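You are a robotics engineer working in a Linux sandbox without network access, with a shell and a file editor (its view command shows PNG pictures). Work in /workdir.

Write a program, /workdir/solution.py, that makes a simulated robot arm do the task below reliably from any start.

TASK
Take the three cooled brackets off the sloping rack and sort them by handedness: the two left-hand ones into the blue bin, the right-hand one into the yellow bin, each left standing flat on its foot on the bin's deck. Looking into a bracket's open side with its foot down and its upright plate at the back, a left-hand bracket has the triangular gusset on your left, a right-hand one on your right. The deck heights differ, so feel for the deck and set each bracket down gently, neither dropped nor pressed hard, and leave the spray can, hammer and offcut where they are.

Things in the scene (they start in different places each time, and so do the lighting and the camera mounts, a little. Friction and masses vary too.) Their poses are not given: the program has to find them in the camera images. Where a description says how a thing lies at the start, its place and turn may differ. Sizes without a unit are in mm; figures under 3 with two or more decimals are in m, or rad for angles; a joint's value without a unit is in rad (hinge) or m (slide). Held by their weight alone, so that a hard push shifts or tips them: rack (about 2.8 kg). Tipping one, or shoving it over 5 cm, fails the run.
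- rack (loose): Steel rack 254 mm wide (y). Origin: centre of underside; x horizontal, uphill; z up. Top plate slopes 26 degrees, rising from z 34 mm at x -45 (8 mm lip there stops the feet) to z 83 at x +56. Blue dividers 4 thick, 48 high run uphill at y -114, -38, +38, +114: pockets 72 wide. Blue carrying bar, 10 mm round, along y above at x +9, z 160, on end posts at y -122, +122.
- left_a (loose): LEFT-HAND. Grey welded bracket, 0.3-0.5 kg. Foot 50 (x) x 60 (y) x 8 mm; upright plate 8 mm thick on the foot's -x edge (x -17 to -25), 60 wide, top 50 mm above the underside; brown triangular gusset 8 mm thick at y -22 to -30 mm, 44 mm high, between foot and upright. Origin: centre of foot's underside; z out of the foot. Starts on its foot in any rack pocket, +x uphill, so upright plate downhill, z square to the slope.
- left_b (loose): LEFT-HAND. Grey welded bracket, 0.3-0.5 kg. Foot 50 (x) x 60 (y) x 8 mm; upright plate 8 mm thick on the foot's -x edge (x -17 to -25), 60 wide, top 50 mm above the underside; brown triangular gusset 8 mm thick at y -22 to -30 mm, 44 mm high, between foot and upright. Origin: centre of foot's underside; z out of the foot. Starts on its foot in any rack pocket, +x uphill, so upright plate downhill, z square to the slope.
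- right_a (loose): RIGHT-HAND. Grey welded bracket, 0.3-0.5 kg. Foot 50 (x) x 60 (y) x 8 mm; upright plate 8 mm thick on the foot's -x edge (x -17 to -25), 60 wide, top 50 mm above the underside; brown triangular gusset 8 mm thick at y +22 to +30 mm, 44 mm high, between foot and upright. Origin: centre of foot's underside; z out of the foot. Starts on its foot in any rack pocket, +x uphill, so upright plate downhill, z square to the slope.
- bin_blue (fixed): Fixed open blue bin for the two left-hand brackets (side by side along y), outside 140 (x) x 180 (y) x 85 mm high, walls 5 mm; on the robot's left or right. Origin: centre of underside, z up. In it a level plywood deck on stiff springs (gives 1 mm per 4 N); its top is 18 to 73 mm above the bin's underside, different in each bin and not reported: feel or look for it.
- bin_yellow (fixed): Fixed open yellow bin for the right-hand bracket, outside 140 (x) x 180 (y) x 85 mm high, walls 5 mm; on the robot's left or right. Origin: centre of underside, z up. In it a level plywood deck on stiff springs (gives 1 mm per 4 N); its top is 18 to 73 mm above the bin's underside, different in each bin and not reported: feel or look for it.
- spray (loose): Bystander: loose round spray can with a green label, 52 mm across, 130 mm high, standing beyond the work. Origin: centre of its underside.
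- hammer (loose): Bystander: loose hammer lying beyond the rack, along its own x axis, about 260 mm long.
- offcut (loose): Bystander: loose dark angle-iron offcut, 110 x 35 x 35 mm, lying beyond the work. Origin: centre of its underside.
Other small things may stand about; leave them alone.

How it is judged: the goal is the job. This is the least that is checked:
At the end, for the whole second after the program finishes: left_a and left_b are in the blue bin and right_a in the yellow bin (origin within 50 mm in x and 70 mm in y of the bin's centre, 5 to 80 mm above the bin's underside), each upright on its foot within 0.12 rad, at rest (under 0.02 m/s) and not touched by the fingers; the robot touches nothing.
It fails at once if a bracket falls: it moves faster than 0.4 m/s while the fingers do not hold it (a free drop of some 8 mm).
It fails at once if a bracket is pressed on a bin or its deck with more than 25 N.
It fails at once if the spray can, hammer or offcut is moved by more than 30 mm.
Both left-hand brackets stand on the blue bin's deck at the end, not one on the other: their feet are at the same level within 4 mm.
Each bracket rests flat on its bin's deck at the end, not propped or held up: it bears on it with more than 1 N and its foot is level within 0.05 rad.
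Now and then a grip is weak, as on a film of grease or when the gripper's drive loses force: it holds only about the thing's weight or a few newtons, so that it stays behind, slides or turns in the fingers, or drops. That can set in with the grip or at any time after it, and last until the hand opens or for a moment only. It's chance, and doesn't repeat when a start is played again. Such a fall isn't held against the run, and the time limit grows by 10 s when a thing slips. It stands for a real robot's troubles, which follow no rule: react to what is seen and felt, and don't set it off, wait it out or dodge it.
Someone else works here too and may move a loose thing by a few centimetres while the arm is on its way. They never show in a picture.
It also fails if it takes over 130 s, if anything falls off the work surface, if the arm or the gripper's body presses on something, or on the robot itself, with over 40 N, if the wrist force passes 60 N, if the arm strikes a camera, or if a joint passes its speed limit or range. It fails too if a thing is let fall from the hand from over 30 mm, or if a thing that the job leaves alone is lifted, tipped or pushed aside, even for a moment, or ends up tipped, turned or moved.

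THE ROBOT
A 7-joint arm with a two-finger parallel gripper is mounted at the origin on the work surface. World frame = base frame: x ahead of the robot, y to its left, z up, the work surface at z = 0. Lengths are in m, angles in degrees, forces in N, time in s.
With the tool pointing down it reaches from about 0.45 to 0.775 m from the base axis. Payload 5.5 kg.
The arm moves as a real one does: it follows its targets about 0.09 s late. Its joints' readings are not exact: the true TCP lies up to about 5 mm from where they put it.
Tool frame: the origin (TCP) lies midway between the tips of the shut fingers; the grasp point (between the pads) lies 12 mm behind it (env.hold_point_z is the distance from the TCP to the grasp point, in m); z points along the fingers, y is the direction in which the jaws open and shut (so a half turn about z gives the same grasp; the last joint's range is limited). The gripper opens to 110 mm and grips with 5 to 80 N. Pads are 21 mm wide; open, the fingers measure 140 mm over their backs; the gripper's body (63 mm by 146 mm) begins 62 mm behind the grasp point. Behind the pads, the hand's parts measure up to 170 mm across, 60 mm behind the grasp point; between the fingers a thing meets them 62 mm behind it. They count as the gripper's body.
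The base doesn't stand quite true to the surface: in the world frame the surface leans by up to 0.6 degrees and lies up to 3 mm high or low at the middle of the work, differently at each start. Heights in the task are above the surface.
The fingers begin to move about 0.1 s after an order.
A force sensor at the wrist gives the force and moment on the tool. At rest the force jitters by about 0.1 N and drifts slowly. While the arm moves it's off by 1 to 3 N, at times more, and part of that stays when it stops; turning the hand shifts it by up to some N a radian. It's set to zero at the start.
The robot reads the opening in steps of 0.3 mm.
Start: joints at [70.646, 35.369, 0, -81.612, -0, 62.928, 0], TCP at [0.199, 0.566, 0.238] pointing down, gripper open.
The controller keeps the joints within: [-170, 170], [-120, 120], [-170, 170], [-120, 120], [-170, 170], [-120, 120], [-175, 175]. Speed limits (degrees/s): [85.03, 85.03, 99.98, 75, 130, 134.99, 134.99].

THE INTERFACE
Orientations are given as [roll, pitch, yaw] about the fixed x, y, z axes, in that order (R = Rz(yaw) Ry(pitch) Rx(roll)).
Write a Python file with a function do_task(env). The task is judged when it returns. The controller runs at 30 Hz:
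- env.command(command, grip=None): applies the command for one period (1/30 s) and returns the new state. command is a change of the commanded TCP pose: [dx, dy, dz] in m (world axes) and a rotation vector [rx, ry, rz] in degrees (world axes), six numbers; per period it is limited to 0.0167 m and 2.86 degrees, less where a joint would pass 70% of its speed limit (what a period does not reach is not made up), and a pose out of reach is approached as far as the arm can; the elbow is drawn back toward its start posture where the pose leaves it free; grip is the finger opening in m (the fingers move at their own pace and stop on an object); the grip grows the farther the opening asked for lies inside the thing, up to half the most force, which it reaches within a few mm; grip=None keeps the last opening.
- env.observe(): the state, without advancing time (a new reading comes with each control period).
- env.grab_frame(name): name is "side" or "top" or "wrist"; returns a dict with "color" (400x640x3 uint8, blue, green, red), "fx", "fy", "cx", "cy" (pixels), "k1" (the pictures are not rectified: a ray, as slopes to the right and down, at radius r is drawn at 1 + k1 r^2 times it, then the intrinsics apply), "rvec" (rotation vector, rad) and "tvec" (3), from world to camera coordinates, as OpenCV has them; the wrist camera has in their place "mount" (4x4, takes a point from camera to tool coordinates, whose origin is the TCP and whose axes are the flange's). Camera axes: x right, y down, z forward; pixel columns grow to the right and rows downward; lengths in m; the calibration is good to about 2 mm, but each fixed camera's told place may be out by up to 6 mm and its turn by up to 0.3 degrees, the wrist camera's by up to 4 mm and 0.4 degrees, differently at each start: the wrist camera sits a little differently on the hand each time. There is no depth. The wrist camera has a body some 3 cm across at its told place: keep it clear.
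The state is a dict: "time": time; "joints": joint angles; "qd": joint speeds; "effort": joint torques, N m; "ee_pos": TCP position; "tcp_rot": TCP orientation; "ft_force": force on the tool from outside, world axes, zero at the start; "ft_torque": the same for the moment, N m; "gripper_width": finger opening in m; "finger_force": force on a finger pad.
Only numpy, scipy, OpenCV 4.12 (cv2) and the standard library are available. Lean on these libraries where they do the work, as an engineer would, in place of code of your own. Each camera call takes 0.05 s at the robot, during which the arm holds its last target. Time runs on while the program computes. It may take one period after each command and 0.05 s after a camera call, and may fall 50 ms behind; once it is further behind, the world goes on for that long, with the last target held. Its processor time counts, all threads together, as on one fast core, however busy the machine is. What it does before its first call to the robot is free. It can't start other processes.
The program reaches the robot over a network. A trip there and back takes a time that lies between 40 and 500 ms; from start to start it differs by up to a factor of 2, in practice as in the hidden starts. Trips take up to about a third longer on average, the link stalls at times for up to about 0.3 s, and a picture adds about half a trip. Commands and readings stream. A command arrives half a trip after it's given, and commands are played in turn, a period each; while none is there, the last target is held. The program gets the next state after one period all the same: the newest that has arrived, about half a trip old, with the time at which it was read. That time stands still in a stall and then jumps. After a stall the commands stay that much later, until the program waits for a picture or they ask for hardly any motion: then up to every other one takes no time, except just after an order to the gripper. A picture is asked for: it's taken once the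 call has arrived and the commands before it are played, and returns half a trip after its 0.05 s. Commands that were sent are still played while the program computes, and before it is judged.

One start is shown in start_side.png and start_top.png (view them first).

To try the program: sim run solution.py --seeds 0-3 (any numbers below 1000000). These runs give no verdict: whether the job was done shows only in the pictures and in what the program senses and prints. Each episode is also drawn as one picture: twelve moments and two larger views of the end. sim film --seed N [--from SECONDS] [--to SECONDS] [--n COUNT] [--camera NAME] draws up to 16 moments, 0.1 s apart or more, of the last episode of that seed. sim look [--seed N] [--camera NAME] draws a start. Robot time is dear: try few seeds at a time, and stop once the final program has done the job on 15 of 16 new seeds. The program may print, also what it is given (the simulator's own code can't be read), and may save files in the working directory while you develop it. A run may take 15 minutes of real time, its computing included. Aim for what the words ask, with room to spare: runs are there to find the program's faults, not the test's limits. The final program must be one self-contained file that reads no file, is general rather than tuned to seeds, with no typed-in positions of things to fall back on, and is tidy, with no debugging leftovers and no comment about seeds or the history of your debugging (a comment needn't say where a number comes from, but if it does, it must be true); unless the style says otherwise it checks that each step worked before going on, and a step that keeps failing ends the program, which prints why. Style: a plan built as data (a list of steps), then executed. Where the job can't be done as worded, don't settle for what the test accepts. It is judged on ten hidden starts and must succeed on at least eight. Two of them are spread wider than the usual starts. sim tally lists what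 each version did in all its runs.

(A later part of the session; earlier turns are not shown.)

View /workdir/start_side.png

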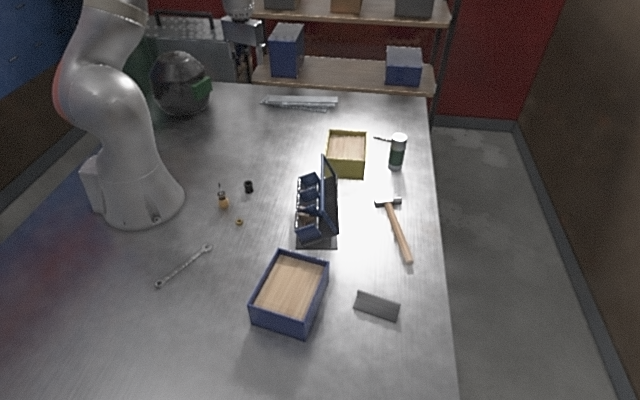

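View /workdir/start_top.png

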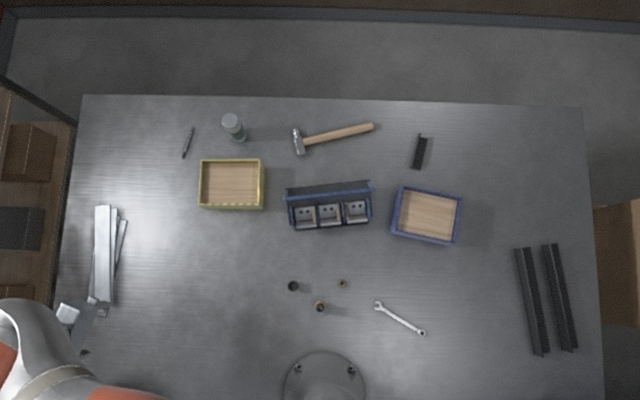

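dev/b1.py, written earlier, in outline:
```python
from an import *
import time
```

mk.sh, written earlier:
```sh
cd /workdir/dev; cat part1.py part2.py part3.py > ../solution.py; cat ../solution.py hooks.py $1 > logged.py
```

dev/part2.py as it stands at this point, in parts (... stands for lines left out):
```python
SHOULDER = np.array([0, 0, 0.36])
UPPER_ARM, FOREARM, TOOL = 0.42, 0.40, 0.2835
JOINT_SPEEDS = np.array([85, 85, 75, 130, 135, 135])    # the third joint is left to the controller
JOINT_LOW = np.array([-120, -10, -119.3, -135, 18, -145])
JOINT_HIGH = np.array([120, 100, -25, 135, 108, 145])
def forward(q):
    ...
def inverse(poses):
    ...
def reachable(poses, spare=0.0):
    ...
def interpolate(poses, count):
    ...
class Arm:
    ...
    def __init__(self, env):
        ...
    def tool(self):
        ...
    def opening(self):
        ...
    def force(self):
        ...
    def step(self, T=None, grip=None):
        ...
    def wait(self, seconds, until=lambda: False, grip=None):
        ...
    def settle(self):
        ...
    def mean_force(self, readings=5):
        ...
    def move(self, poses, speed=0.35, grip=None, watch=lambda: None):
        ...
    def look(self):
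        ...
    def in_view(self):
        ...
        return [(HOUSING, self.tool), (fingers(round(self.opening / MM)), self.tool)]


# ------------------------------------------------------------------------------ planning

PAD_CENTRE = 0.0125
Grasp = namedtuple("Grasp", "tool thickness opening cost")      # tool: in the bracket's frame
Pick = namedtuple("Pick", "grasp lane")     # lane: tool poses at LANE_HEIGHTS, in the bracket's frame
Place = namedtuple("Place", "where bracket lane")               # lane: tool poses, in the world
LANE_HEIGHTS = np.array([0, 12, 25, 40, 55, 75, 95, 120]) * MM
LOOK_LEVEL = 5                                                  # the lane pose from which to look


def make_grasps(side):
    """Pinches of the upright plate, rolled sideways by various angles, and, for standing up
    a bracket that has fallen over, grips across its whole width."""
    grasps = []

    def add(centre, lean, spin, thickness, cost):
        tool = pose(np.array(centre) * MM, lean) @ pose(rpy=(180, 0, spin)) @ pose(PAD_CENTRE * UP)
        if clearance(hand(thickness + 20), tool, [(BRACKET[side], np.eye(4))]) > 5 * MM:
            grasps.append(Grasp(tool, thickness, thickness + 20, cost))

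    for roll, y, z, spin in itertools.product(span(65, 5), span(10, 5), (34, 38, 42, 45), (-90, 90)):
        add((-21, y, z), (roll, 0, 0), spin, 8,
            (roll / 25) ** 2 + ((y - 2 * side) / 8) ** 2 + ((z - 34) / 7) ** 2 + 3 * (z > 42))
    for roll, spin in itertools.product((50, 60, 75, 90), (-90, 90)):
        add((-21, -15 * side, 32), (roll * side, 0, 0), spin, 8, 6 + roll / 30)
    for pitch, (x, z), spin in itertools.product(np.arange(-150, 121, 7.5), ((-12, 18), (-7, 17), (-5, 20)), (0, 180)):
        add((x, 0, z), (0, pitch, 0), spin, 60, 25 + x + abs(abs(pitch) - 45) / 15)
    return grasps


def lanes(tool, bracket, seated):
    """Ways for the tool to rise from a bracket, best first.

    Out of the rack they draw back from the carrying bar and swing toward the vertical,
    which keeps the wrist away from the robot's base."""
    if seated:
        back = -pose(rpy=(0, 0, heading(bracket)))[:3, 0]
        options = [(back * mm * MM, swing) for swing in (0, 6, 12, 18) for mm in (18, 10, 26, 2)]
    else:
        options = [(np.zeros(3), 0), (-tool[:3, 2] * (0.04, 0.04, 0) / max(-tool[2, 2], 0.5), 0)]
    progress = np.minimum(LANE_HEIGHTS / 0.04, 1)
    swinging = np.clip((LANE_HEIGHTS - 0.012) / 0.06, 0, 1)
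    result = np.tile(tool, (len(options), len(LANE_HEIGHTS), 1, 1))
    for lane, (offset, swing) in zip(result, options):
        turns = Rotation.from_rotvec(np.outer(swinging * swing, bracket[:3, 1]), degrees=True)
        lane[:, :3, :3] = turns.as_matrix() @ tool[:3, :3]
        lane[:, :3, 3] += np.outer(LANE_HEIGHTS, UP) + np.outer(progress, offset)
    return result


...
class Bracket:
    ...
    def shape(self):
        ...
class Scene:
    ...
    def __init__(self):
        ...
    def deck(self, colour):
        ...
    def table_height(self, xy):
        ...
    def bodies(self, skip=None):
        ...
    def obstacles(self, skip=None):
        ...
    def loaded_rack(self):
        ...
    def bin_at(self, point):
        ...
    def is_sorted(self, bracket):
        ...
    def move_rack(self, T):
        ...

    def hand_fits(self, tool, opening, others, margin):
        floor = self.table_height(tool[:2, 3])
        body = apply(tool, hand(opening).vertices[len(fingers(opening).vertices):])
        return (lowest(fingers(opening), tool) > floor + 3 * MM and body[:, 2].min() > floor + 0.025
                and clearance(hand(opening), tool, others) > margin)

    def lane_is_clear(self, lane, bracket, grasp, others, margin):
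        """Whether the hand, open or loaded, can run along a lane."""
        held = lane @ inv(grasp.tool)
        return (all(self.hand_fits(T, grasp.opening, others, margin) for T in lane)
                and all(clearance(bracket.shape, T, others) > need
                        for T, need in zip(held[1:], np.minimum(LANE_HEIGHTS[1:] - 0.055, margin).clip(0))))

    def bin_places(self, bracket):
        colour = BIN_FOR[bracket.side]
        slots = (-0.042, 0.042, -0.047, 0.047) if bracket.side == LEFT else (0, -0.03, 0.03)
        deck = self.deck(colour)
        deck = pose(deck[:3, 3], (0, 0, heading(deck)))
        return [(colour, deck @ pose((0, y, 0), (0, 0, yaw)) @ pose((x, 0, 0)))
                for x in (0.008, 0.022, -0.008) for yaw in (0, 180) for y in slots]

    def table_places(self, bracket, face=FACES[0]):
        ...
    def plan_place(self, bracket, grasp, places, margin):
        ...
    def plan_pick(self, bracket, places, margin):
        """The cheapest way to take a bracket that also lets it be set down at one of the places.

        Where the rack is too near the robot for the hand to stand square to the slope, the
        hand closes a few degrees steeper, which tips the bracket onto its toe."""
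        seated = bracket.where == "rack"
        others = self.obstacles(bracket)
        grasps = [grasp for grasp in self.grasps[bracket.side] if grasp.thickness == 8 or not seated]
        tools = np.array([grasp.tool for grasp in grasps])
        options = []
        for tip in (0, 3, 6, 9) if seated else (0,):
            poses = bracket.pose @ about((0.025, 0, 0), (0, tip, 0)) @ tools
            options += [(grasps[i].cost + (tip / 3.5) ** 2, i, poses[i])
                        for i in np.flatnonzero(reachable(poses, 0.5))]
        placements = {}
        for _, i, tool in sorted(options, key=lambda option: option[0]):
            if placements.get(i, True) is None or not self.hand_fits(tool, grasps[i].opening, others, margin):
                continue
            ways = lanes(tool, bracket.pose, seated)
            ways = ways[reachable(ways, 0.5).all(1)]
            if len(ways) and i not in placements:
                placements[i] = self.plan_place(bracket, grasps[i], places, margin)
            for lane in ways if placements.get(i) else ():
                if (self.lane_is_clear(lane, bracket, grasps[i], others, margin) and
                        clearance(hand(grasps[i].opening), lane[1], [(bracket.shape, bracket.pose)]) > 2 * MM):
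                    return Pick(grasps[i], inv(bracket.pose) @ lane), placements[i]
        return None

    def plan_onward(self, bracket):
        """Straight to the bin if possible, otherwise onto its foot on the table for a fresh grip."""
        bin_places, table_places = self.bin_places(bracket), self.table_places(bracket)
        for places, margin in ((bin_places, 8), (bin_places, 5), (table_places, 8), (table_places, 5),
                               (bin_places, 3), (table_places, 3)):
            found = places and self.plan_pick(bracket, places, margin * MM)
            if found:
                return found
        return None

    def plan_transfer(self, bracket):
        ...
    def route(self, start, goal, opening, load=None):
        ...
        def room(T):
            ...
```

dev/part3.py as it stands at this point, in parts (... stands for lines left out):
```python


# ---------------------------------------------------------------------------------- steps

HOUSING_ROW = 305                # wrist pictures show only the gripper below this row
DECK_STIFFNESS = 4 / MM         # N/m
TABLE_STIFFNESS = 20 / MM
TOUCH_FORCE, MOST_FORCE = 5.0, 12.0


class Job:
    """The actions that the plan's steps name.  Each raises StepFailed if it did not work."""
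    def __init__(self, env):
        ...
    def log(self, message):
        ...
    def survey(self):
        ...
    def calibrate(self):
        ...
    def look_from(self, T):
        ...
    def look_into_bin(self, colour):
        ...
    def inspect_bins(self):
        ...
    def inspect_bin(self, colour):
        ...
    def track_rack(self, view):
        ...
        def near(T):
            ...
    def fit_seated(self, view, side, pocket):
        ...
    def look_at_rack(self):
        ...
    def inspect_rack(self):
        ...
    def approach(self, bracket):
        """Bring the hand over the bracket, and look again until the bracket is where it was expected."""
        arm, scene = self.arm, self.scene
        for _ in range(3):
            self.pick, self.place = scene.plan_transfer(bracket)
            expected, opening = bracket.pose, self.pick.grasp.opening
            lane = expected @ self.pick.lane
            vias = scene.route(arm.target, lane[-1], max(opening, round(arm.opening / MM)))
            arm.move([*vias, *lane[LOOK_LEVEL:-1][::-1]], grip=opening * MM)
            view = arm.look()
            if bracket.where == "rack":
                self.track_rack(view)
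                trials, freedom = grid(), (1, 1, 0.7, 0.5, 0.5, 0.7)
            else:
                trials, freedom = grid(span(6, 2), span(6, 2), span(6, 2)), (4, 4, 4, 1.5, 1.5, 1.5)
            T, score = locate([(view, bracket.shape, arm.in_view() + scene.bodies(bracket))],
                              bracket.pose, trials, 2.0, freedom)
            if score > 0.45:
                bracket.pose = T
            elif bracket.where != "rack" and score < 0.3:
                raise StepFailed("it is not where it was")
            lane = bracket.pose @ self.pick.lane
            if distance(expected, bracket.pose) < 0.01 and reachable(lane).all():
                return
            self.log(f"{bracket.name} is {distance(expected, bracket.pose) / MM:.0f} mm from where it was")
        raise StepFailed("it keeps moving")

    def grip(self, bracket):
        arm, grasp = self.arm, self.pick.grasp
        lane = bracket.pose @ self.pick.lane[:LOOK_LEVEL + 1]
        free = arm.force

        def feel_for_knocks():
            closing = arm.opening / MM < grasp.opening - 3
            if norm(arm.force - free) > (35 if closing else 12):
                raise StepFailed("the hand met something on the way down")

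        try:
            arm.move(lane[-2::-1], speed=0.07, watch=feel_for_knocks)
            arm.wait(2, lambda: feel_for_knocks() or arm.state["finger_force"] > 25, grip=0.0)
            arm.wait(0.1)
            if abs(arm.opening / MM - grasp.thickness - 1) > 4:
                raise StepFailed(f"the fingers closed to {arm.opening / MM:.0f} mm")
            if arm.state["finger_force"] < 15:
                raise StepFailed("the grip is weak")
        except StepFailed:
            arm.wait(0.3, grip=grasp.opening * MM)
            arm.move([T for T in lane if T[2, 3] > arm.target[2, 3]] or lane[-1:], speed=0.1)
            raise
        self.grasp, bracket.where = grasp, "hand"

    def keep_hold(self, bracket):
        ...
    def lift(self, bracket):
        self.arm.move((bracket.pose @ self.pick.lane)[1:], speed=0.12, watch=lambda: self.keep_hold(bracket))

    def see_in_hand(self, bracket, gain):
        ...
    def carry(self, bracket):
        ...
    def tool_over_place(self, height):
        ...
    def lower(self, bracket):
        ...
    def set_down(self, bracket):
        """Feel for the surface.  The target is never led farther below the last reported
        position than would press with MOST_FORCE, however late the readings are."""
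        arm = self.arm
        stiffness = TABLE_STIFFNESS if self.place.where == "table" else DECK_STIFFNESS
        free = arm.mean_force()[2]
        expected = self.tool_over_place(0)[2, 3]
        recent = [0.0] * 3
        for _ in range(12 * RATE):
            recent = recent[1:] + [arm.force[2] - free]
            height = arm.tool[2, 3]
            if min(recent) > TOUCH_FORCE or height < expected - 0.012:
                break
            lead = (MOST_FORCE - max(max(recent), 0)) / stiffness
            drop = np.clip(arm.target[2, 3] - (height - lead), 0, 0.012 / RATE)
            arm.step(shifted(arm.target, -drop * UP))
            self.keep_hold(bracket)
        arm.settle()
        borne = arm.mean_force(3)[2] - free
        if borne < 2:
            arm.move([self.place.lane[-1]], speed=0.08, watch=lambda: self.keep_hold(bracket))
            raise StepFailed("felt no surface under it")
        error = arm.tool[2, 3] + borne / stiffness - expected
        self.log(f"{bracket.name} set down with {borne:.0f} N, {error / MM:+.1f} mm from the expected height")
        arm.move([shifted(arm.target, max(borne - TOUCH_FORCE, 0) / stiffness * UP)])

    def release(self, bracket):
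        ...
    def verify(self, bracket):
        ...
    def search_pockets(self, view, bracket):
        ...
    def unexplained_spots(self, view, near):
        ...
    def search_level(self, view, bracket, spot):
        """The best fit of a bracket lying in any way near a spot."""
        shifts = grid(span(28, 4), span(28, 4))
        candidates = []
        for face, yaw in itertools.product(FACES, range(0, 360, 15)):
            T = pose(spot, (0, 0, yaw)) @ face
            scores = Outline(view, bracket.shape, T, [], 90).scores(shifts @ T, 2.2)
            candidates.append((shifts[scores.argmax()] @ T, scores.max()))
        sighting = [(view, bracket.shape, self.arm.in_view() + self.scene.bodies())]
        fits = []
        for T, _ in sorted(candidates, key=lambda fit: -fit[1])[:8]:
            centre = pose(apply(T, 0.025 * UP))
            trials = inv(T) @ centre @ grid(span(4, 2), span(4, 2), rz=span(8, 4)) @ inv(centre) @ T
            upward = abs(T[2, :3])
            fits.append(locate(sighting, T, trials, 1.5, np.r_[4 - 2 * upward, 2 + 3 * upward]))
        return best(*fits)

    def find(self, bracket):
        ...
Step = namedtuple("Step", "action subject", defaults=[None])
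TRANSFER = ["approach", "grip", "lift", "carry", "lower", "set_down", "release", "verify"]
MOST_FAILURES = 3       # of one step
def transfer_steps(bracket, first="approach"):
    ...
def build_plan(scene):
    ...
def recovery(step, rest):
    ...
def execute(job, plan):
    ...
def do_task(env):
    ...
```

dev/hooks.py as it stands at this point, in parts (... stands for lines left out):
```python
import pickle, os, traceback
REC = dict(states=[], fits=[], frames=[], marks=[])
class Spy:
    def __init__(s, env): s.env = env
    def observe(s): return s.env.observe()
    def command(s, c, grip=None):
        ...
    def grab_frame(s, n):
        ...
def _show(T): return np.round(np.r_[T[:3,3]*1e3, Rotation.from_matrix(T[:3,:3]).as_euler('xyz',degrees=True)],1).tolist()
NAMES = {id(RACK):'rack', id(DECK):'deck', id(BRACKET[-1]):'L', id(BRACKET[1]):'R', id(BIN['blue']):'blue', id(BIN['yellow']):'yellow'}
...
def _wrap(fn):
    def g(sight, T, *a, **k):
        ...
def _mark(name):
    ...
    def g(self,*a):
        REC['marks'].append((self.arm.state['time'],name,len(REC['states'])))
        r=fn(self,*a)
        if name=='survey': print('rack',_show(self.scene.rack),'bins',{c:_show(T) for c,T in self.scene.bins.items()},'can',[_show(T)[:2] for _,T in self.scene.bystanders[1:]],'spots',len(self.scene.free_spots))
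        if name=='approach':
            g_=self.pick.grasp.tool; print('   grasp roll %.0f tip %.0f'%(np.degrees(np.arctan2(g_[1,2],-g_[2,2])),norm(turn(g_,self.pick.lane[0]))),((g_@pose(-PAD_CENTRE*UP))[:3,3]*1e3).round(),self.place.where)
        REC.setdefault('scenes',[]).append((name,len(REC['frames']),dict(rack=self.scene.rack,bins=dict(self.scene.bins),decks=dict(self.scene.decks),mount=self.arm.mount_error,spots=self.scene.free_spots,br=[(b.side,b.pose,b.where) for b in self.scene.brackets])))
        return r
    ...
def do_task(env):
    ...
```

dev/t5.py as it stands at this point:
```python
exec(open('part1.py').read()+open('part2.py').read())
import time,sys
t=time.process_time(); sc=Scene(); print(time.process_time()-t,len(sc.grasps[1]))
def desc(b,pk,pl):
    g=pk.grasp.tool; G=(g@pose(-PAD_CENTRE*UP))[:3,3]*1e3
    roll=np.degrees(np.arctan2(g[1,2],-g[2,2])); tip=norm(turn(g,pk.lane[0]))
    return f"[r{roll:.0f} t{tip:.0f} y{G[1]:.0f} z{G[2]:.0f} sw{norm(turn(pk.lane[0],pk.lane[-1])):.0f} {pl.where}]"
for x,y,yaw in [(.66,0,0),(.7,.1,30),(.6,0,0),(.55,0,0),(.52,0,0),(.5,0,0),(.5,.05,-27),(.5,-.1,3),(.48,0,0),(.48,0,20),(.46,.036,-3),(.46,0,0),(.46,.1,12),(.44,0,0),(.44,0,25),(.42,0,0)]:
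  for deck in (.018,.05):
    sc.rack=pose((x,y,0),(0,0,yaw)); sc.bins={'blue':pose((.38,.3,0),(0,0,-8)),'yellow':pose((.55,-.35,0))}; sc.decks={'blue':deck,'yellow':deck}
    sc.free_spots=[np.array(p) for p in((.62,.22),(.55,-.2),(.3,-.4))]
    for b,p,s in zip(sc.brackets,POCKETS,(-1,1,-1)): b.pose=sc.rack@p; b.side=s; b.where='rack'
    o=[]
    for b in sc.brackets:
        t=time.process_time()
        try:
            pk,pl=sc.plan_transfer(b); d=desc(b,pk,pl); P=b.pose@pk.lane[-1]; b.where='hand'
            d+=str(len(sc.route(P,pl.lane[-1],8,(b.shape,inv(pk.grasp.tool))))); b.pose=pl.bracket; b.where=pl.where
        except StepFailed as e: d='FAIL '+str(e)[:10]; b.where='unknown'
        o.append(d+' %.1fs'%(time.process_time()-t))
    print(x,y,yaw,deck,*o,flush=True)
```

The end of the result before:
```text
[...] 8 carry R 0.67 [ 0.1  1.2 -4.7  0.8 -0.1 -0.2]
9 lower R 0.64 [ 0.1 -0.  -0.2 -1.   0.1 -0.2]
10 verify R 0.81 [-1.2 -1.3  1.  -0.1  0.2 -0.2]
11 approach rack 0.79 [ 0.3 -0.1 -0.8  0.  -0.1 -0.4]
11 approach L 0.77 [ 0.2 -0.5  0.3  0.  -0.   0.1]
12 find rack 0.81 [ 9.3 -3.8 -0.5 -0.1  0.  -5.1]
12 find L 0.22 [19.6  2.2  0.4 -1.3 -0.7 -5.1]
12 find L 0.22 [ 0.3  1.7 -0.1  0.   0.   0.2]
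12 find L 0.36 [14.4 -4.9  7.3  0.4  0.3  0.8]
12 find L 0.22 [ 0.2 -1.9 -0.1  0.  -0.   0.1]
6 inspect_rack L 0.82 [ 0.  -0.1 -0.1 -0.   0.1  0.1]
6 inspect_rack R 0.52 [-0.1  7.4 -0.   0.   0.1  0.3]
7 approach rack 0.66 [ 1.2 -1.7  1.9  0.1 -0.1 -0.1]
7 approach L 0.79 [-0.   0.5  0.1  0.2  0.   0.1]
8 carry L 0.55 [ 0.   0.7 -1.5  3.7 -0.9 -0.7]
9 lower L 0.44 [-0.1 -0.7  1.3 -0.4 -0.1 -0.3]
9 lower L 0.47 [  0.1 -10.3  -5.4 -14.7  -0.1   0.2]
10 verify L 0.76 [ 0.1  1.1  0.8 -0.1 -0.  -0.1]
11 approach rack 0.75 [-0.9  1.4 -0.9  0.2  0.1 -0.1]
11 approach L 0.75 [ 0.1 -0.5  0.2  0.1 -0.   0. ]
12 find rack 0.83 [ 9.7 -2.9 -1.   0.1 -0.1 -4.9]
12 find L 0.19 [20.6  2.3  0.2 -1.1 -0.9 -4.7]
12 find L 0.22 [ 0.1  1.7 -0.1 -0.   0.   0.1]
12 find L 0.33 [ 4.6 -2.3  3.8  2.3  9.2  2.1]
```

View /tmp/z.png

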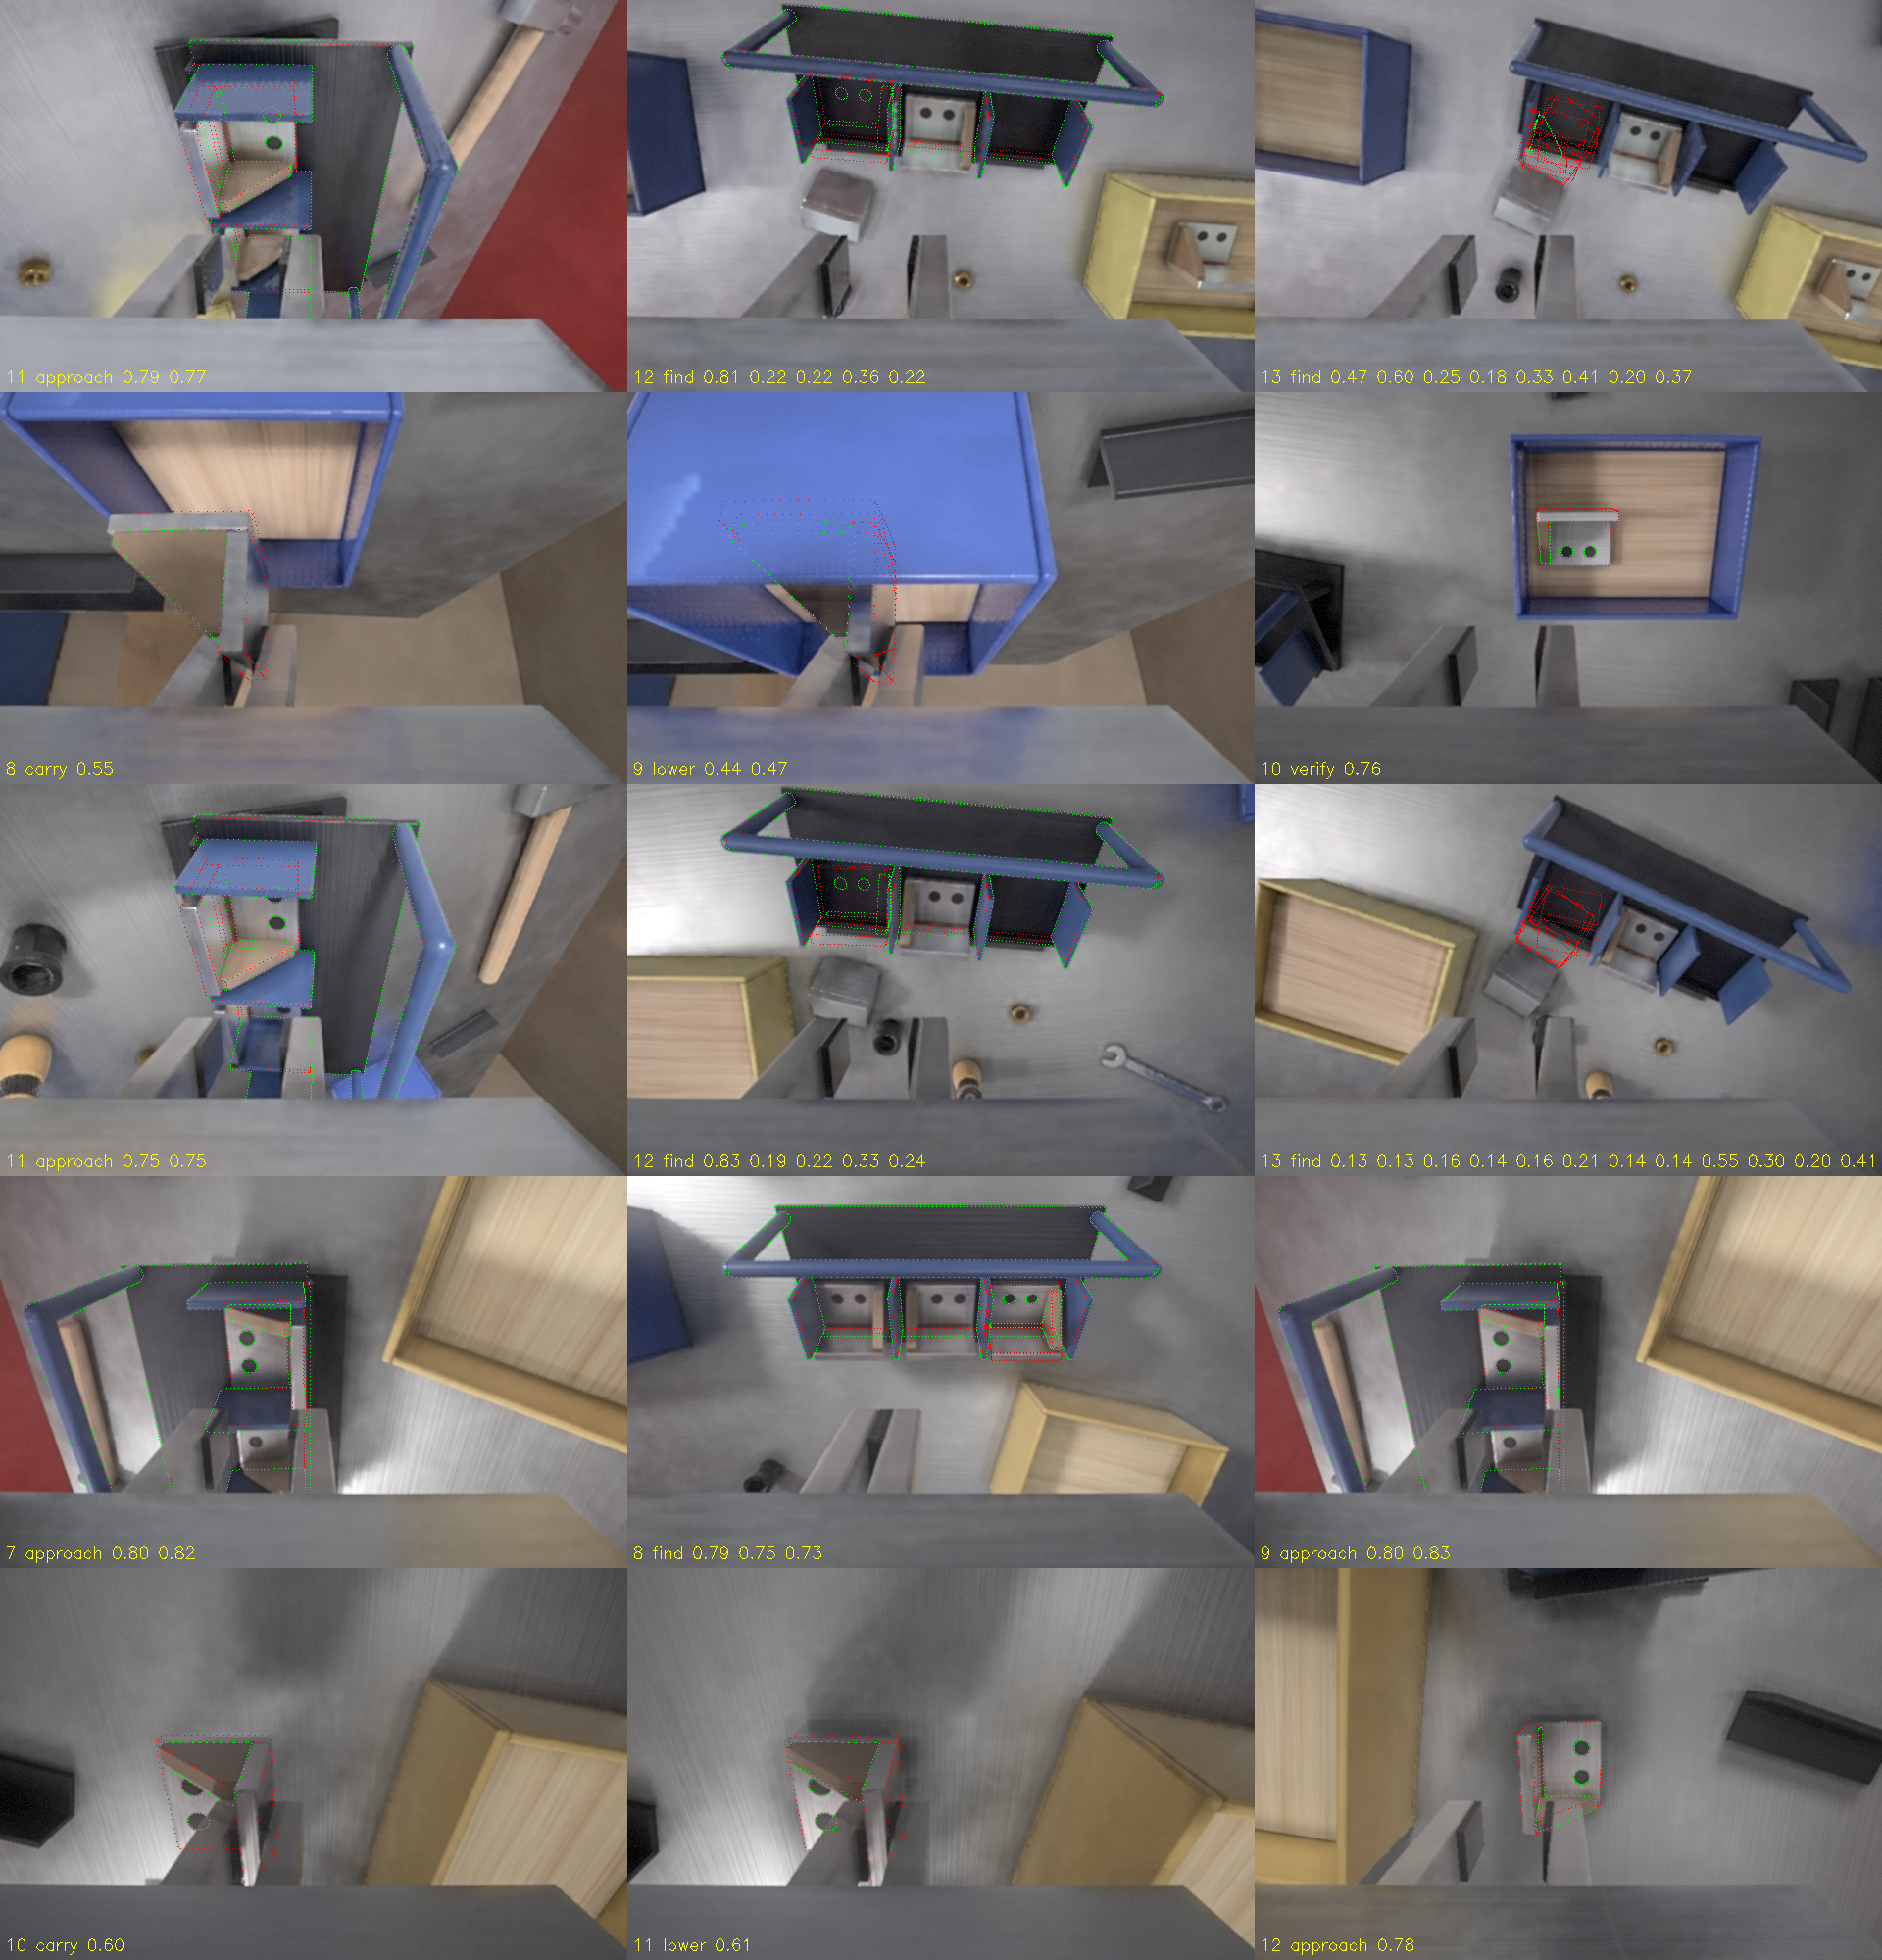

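```bash
cd /workdir/dev && cat > ed.py <<'E'
def sub(s,a,b):
    assert s.count(a)==1,(s.count(a),a); return s.replace(a,b)
def between(s,a,b,new):
    i=s.index(a); j=s.index(b,i); return s[:i]+new+s[j:]
E
python3 - <<'E'
from ed import *
s=open('part2.py').read()
s=sub(s,'''Pick = namedtuple("Pick", "grasp lane")     # lane: tool poses at LANE_HEIGHTS, in the bracket's frame
Place = namedtuple("Place", "where bracket lane")               # lane: tool poses, in the world
''','''# A lane is a list of tool poses that rises from a bracket.
Pick = namedtuple("Pick", "grasp way_in way_out")               # lanes, in the bracket's frame
Place = namedtuple("Place", "where bracket lane")               # pose and lane, in the world
''')
s=sub(s,'''        if clearance(hand(thickness + 20), tool, [(BRACKET[side], np.eye(4))]) > 5 * MM:
            grasps.append(Grasp(tool, thickness, thickness + 20, cost))
''','''        opening = thickness + 26
        if (clearance(hand(opening), tool, [(BRACKET[side], np.eye(4))]) > 5 * MM
                and (thickness > 8 or clearance(fingers(thickness), tool, [(gusset, np.eye(4))]) > 4 * MM)):
            grasps.append(Grasp(tool, thickness, opening, cost))
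''')
s=sub(s,"    grasps = []\n\n","    grasps, gusset = [], Shape(BRACKET[side].solids[2:3])\n\n")
s=between(s,"def lanes(","    progress = ",'''def lanes(tool, bracket, seated, setbacks):
    """Lanes from a tool pose at a bracket, best first.

    Out of the rack they draw back from the carrying bar by one of the setbacks (mm) and may
    swing toward the vertical, which keeps the wrist away from the robot's base."""
    if seated:
        back = -pose(rpy=(0, 0, heading(bracket)))[:3, 0]
        options = [(back * mm * MM, swing) for mm in setbacks for swing in (0, 6, 12, 18)]
    else:
        options = [(np.zeros(3), 0), (-tool[:3, 2] * (0.04, 0.04, 0) / max(-tool[2, 2], 0.5), 0)]
''')
s=sub(s,"    return result\n","    return result[reachable(result, 0.5).all(1)]\n")
s=between(s,"    def lane_is_clear","    def bin_places",'''    def way_in(self, tool, bracket, grasp, others, margin):
        """A lane down which the open fingers pass either side of the bracket, if any."""
        itself = [(bracket.shape, bracket.pose)]
        for lane in lanes(tool, bracket.pose, bracket.where == "rack", (18, 12, 24, 8)):
            if (all(clearance(fingers(grasp.opening), T, itself) > max(margin - 2 * MM, 3 * MM)
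                    for T in forward(interpolate(lane[:5], 3))[:2:-1])
                    and all(self.hand_fits(T, grasp.opening, others, margin) for T in lane[1:])):
                return lane
        return None

    def way_out(self, tool, bracket, grasp, others, margin):
        """A lane up which the bracket can be lifted, as nearly straight up as may be, if any."""
        needs = (LANE_HEIGHTS - 0.055).clip(0, margin)
        for lane in lanes(tool, bracket.pose, bracket.where == "rack", (1, 6, 12, 18, 26)):
            if all(self.hand_fits(T, grasp.thickness, others, margin)
                   and clearance(bracket.shape, T @ inv(grasp.tool), others) > need
                   for T, need in zip(lane[1:], needs[1:])):
                return lane
        return None

''')
s=between(s,"        placements = {}\n","    def plan_onward",'''        placements = {}
        for _, i, tool in sorted(options, key=lambda option: option[0]):
            if placements.get(i, True) is None or not self.hand_fits(tool, grasps[i].opening, others, margin):
                continue
            if i not in placements:
                placements[i] = self.plan_place(bracket, grasps[i], places, margin)
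            way_in = self.way_in(tool, bracket, grasps[i], others, margin) if placements[i] else None
            way_out = None if way_in is None else self.way_out(tool, bracket, grasps[i], others, margin)
            if way_out is not None:
                return Pick(grasps[i], inv(bracket.pose) @ way_in, inv(bracket.pose) @ way_out), placements[i]
        return None

''')
open('part2.py','w').write(s)
s=open('part3.py').read()
s=sub(s,"lane = expected @ self.pick.lane","lane = expected @ self.pick.way_in")
s=sub(s,'''            lane = bracket.pose @ self.pick.lane
            if distance(expected, bracket.pose) < 0.01 and reachable(lane).all():''','''            both_ways = bracket.pose @ np.array([self.pick.way_in, self.pick.way_out])
            if distance(expected, bracket.pose) < 0.01 and reachable(both_ways).all():''')
s=sub(s,"self.pick.lane[:LOOK_LEVEL + 1]","self.pick.way_in[:LOOK_LEVEL + 1]")
s=sub(s,"(bracket.pose @ self.pick.lane)[1:]","(bracket.pose @ self.pick.way_out)[1:]")
s=between(s,"DECK_STIFFNESS = ","class Job",'''TOUCH_FORCE = 5.0
Surface = namedtuple("Surface", "stiffness most_force")     # N/m, N
DECK_SURFACE, TABLE_SURFACE = Surface(4 / MM, 12.0), Surface(22 / MM, 24.0)


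''')
s=sub(s,'stiffness = TABLE_STIFFNESS if self.place.where == "table" else DECK_STIFFNESS','stiffness, most_force = TABLE_SURFACE if self.place.where == "table" else DECK_SURFACE')
s=sub(s,"(MOST_FORCE - max","(most_force - max"); s=sub(s,"with MOST_FORCE,","with the surface's most force,")
s=between(s,"        shifts = grid(span(28, 4)","    def find(",'''        shifts, bodies = grid(span(28, 4), span(28, 4)), self.scene.bodies()
        others = self.arm.in_view() + bodies
        candidates = []
        for face, yaw in itertools.product(FACES, range(0, 360, 15)):
            T = pose(spot, (0, 0, yaw)) @ face
            scores = Outline(view, bracket.shape, T, [], 90).scores(shifts @ T, 2.2)
            candidates.append((shifts[scores.argmax()] @ T, scores.max()))
        possible = (T for T, _ in sorted(candidates, key=lambda fit: -fit[1])
                    if clearance(bracket.shape, shifted(T, 0.006 * UP), bodies) > -4 * MM)
        fits = [(bracket.pose, 0.0)]
        for T in itertools.islice(possible, 8):
            centre = pose(apply(T, 0.025 * UP))
            trials = inv(T) @ centre @ grid(span(4, 2), span(4, 2), rz=span(8, 4)) @ inv(centre) @ T
            upward = abs(T[2, :3])
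            T, score = locate([(view, bracket.shape, others)], T, trials, 1.5, np.r_[4 - 2 * upward, 2 + 3 * upward])
            shown, whole = (Outline(view, bracket.shape, T, hiding).weight.sum() for hiding in (others, []))
            fits.append((T, score * min(1.0, 1.4 * shown / (whole + 1))))
        return best(*fits)

''')
open('part3.py','w').write(s)
for f in('hooks.py','t5.py'):
    s=open(f).read().replace("self.pick.lane[0]","self.pick.way_in[0]").replace("pk.lane","pk.way_out")
    s=s.replace("{pl.where}]","b{(b.pose[:3,:3]@(pk.way_out[-1]-pk.way_out[0])[:3,3])[0]*-1e3:.0f} {pl.where}]").replace("for b in sc.brackets:\n","for b in [sc.brackets[i] for i in(0,2,1)]:\n").replace("(.38,.3,0)","(.38,.34,0)")
    open(f,'w').write(s)
E
sh mk.sh; export OMP_NUM_THREADS=1 OPENBLAS_NUM_THREADS=1; python3 t5.py > /tmp/o1 &
cat > b4.py <<'E'
from b1 import *
class FakeArm:
    def __init__(s,H): s.H=H
    def in_view(s): return s.H
def job_for(r,i,k):
    sc,v,H,tool=scene_at(r,i); j=Job.__new__(Job); j.scene=sc; j.arm=FakeArm(H); b=sc.brackets[k]; b.where='unknown'
    rk=[f for f in r['fits'] if f[0]<=i and f[2]=='rack'][-1][4]; sc.move_rack(rk)
    return j,v,b
if __name__=='__main__':
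  out=[]
  for n,i in ((7,12),(7,13),(8,12),(8,13)):
    r=load(n); j,v,b=job_for(r,i,2); it=[]
    for spot in j.unexplained_spots(v,b.pose[:3,3]):
        t=time.process_time(); T,s=j.search_level(v,b,spot); print(n,i,spot.round(3),show(T),round(s,2),round(time.process_time()-t,1)); it.append((b.shape,T))
    out.append(overlay(v,it))
  sheet(out,2)
E
python3 b4.py &
python3 - <<'E'
from b1 import *
for n in (0,4,5,6,7,8):
    r=load(n)
    for i,c,nm,T0,T,s,m in r['fits']:
        if m=='carry' and nm in 'LR':
            sc,v,H,tool=scene_at(r,i); col=sc.bin_at(T[:3,3])
            if col:
                a=locate([(v,BIN[col],H+[(SH[nm],T),(DECK,sc.deck(col))])],sc.bins[col],grid(span(6,2),span(6,2),span(6,2)),2.5,(4,4,4,.3,.3,.7),2)
                print(n,i,col,round(a[1],2),show(inv(sc.bins[col])@a[0]),'inhand',show(inv(T0)@T))
E
wait; cat /tmp/o1
```

View /tmp/z.png

```text
0 8 blue 0.88 [-0.2 -2.   0.7 -0.  -0.  -0.2] inhand [-0.2 -2.  -1.5  0.4  0.2 -0.1]
0 12 blue 0.92 [-0.6 -1.   1.  -0.1 -0.  -0. ] inhand [-0.1 -2.1 -3.9  0.4 -0.2  0.2]
0 16 yellow 0.83 [-0.6 -1.3  0.4 -0.1 -0.  -0.1] inhand [-0.3 -1.9 -2.7 -0.1  0.1  0.1]
4 8 blue 0.83 [ 0.2 -0.8  0.5  0.   0.1 -0. ] inhand [-0.1 -1.2 -2.5  0.6 -0.2  0.4]
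4 12 blue 0.88 [-0.  -0.9  0.8  0.  -0.   0.1] inhand [-0.2 -0.6 -2.2  0.5  0.3  0.2]
5 8 yellow 0.82 [-0.6  0.8  0.   0.1  0.   0. ] inhand [-0.1 -1.6 -1.8  0.1 -0.2  0.2]
5 12 blue 0.85 [0.  1.  0.2 0.1 0.  0.1] inhand [ 0.1 -2.1 -2.2 -0.6 -0.1  0.1]
5 16 blue 0.9 [-0.6  0.6  0.   0.  -0.   0. ] inhand [-0.  -2.  -1.7  0.4  0.1  0.1]
5 18 blue 0.89 [-0.7  0.7  0.   0.   0.   0.1] inhand [  0.2  -1.1 -10.8   4.9   0.1  -0. ]
5 18 blue 0.89 [-0.7  0.7  0.   0.   0.   0.1] inhand [ 0.4 25.4 -1.6 31.1 -0.1  0. ]
5 20 blue 0.89 [-0.7  0.6  0.   0.  -0.   0. ] inhand [-0.3  0.3 -4.7  6.3 -0.3  0.1]
5 20 blue 0.89 [-0.7  0.6  0.   0.  -0.   0. ] inhand [ 0.5 25.3 -0.8 25.9  0.1 -0.1]
6 13 blue 0.91 [-0.6  0.6  0.1 -0.   0.   0.1] inhand [ 0.1 -0.4  1.8  0.3  0.1  0.1]
7 8 yellow 0.79 [ 0.4  0.7 -0.3  0.1 -0.1 -0.1] inhand [ 0.1  1.2 -4.7  0.8 -0.1 -0.2]
8 8 blue 0.89 [-0.3 -1.6  0.7 -0.1 -0.2 -0.1] inhand [ 0.   0.7 -1.5  3.7 -0.9 -0.7]
7 12 [ 0.461  0.076 -0.001] [ 503.3   59.6   22.8 -179.3   44.6   -6.3] 0.43 1.4
7 12 [ 0.333 -0.036 -0.001] [348.2  -4.8  22.5 179.7  45.2  85.4] 0.21 1.3
7 12 [ 0.413  0.092 -0.001] [ 436.7   84.8   21.9 -175.8   45.5  -19.3] 0.56 1.3
7 13 [ 0.469  0.068 -0.001] [503.   67.7  22.6 180.   44.9  -7.1] 0.53 0.9
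7 13 [ 0.325  0.1   -0.001] [ 340.3   74.9   29.1   89.4    0.1 -175.9] 0.4 1.0
7 13 [ 0.333 -0.036 -0.001] [314.3 -26.6  29.   90.   -0.   24.8] 0.26 1.2
8 12 [ 0.319  0.108 -0.   ] [291.8  74.6  24.9  98.4 -90.  164.5] 0.31 1.0
8 12 [ 0.335 -0.036 -0.   ] [318.6 -25.3  29.6  90.3  -0.3  29.3] 0.2 1.1
8 12 [ 0.271  0.02  -0.   ] [ 278.2   46.4   29.7  -91.5   -0.2 -179.2] 0.41 1.1
8 13 [ 0.335 -0.036 -0.   ] [308.9 -31.9  29.9  90.8  -0.1  50.4] 0.21 1.1
8 13 [ 0.407  0.132 -0.   ] [ 448.8  124.7   23.6 -179.2   45.    -8.7] 0.53 1.0
8 13 [ 0.359  0.148 -0.   ] [382.  141.4  22.9 179.1  46.1 -19.1] 0.53 1.0
2.284774091 802
0.66 0 0 0.018 [r15 t0 y0 z34 sw6 b1 blue]2 0.2s [r-15 t0 y0 z34 sw6 b1 blue]1 0.1s [r-15 t0 y0 z34 sw6 b1 yellow]2 0.1s
0.66 0 0 0.05 [r15 t0 y0 z34 sw6 b1 blue]1 0.1s [r-15 t0 y0 z34 sw6 b1 blue]1 0.1s [r-15 t0 y0 z34 sw6 b1 yellow]2 0.1s
0.7 0.1 30 0.018 [r-0 t0 y0 z34 sw6 b1 blue]2 0.1s [r5 t0 y-5 z34 sw6 b1 blue]2 0.1s [r5 t0 y0 z34 sw6 b1 yellow]1 0.1s
0.7 0.1 30 0.05 [r-0 t0 y0 z34 sw6 b1 blue]2 0.1s [r5 t0 y-5 z34 sw6 b1 blue]2 0.1s [r5 t0 y0 z34 sw6 b1 yellow]1 0.1s
0.6 0 0 0.018 [r15 t0 y0 z34 sw6 b1 blue]2 0.2s [r-15 t0 y0 z34 sw6 b1 blue]1 0.1s [r-15 t0 y0 z34 sw6 b1 yellow]2 0.1s
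0.6 0 0 0.05 [r15 t0 y0 z34 sw6 b1 blue]2 0.1s [r-15 t0 y0 z34 sw6 b1 blue]1 0.1s [r-15 t0 y0 z34 sw6 b1 yellow]2 0.1s
0.55 0 0 0.018 [r25 t0 y0 z34 sw6 b1 blue]2 0.2s [r-25 t0 y0 z34 sw6 b1 blue]2 0.2s [r30 t3 y-5 z38 sw0 b6 yellow]2 0.8s
0.55 0 0 0.05 [r25 t0 y0 z34 sw6 b1 blue]2 0.2s [r-25 t0 y0 z34 sw6 b1 blue]1 0.2s [r35 t0 y0 z34 sw0 b6 yellow]2 0.2s
0.52 0 0 0.018 [r30 t0 y0 z38 sw6 b1 blue]2 0.2s [r-30 t0 y5 z42 sw6 b1 blue]2 0.5s [r35 t6 y-5 z45 sw12 b12 yellow]2 2.3s
0.52 0 0 0.05 [r30 t0 y0 z38 sw6 b1 blue]2 0.2s [r-30 t0 y0 z34 sw6 b1 blue]2 0.1s [r-40 t3 y-5 z38 sw6 b12 yellow]2 0.2s
0.5 0 0 0.018 [r35 t0 y0 z42 sw6 b1 blue]2 0.3s [r-30 t6 y0 z42 sw6 b6 blue]1 0.7s [r40 t6 y-10 z42 sw12 b12 yellow]2 2.5s
0.5 0 0 0.05 [r35 t0 y5 z34 sw6 b1 blue]2 0.1s [r-35 t0 y0 z34 sw6 b1 blue]2 0.1s [r45 t3 y0 z42 sw12 b18 yellow]2 0.2s
0.5 0.05 -27 0.018 [r-30 t0 y0 z38 sw6 b1 blue]1 0.2s [r-0 t0 y0 z34 sw6 b1 blue]1 0.1s [r-15 t0 y0 z34 sw6 b1 yellow]2 0.2s
0.5 0.05 -27 0.05 [r-30 t0 y0 z34 sw6 b1 blue]1 0.2s [r-0 t0 y0 z34 sw6 b1 blue]1 0.1s [r-15 t0 y0 z34 sw6 b1 yellow]2 0.2s
0.5 -0.1 3 0.018 [r15 t0 y0 z34 sw6 b1 blue]2 0.2s [r35 t9 y0 z42 sw6 b12 blue]2 2.7s [r25 t3 y0 z34 sw6 b6 yellow]2 0.2s
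0.5 -0.1 3 0.05 [r15 t0 y0 z34 sw6 b1 blue]2 0.2s [r40 t3 y5 z38 sw6 b12 blue]2 0.2s [r30 t0 y0 z34 sw0 b6 yellow]2 0.2s
0.48 0 0 0.018 [r35 t6 y0 z42 sw6 b6 blue]2 0.6s [r-35 t6 y5 z45 sw6 b1 blue]2 1.0s [r45 t9 y-5 z45 sw12 b18 yellow]2 2.0s
0.48 0 0 0.05 [r40 t0 y5 z38 sw6 b1 blue]2 0.1s [r-40 t0 y0 z42 sw6 b1 blue]2 0.1s [r-50 t3 y0 z45 sw18 b18 yellow]2 0.5s
0.48 0 20 0.018 [r15 t0 y0 z34 sw6 b1 blue]2 0.1s [r45 t0 y5 z42 sw6 b6 table]2 1.5s [r30 t0 y-5 z38 sw6 b1 yellow]2 0.3s
0.48 0 20 0.05 [r15 t0 y0 z34 sw6 b1 blue]2 0.1s [r45 t0 y5 z42 sw6 b6 blue]2 0.2s [r30 t0 y0 z34 sw6 b6 yellow]2 0.2s
0.46 0.036 -3 0.018 [r55 t3 y5 z45 sw6 b6 table]2 2.1s [r-35 t0 y0 z42 sw6 b1 blue]2 0.4s [r-45 t6 y-5 z42 sw12 b18 table]2 1.5s
0.46 0.036 -3 0.05 [r50 t9 y5 z42 sw18 b18 blue]2 1.0s [r-35 t0 y0 z34 sw6 b1 blue]2 0.1s [r-45 t6 y-5 z42 sw12 b18 yellow]2 0.3s
0.46 0 0 0.018 [r40 t6 y0 z42 sw6 b1 blue]2 1.2s [r-45 t0 y0 z42 sw6 b1 table]2 2.4s [r55 t3 y0 z42 sw12 b12 table]3 1.6s
0.46 0 0 0.05 [r45 t0 y5 z42 sw6 b1 blue]2 0.1s [r-45 t0 y0 z42 sw6 b1 blue]2 0.1s [r55 t3 y0 z42 sw12 b12 yellow]2 0.5s
0.46 0.1 12 0.018 [r40 t6 y5 z45 sw6 b12 blue]2 1.0s [r-35 t6 y10 z42 sw6 b1 blue]2 1.6s [r-50 t6 y0 z45 sw18 b18 table]3 1.9s
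0.46 0.1 12 0.05 [r40 t3 y0 z42 sw6 b6 blue]2 0.1s [r-40 t3 y0 z42 sw6 b6 blue]2 0.2s [r-50 t6 y0 z45 sw18 b18 yellow]2 0.4s
0.44 0 0 0.018 [r45 t9 y5 z45 sw6 b12 blue]2 1.3s [r-45 t6 y0 z42 sw12 b12 table]3 1.9s [r55 t9 y-5 z45 sw18 b18 table]2 1.8s
0.44 0 0 0.05 [r50 t0 y5 z42 sw6 b1 blue]2 0.1s [r-45 t6 y0 z42 sw12 b12 blue]2 0.3s [r60 t6 y0 z45 sw12 b18 yellow]2 0.5s
0.44 0 25 0.018 [r20 t0 y0 z34 sw6 b1 blue]2 0.1s [r50 t6 y0 z45 sw6 b11 table]3 0.8s [r30 t6 y-5 z38 sw6 b11 yellow]2 0.5s
0.44 0 25 0.05 [r20 t0 y0 z34 sw6 b1 blue]2 0.1s [r50 t6 y0 z45 sw6 b11 blue]2 0.4s [r35 t3 y0 z34 sw0 b5 yellow]2 0.2s
0.42 0 0 0.018 [r50 t6 y5 z42 sw6 b6 table]2 0.5s [r-50 t6 y0 z42 sw6 b1 table]2 1.5s FAIL no grasp i 0.7s
0.42 0 0 0.05 [r50 t6 y5 z42 sw6 b6 blue]2 0.2s [r-50 t6 y0 z42 sw6 b1 blue]2 0.7s FAIL no grasp i 0.8s
```

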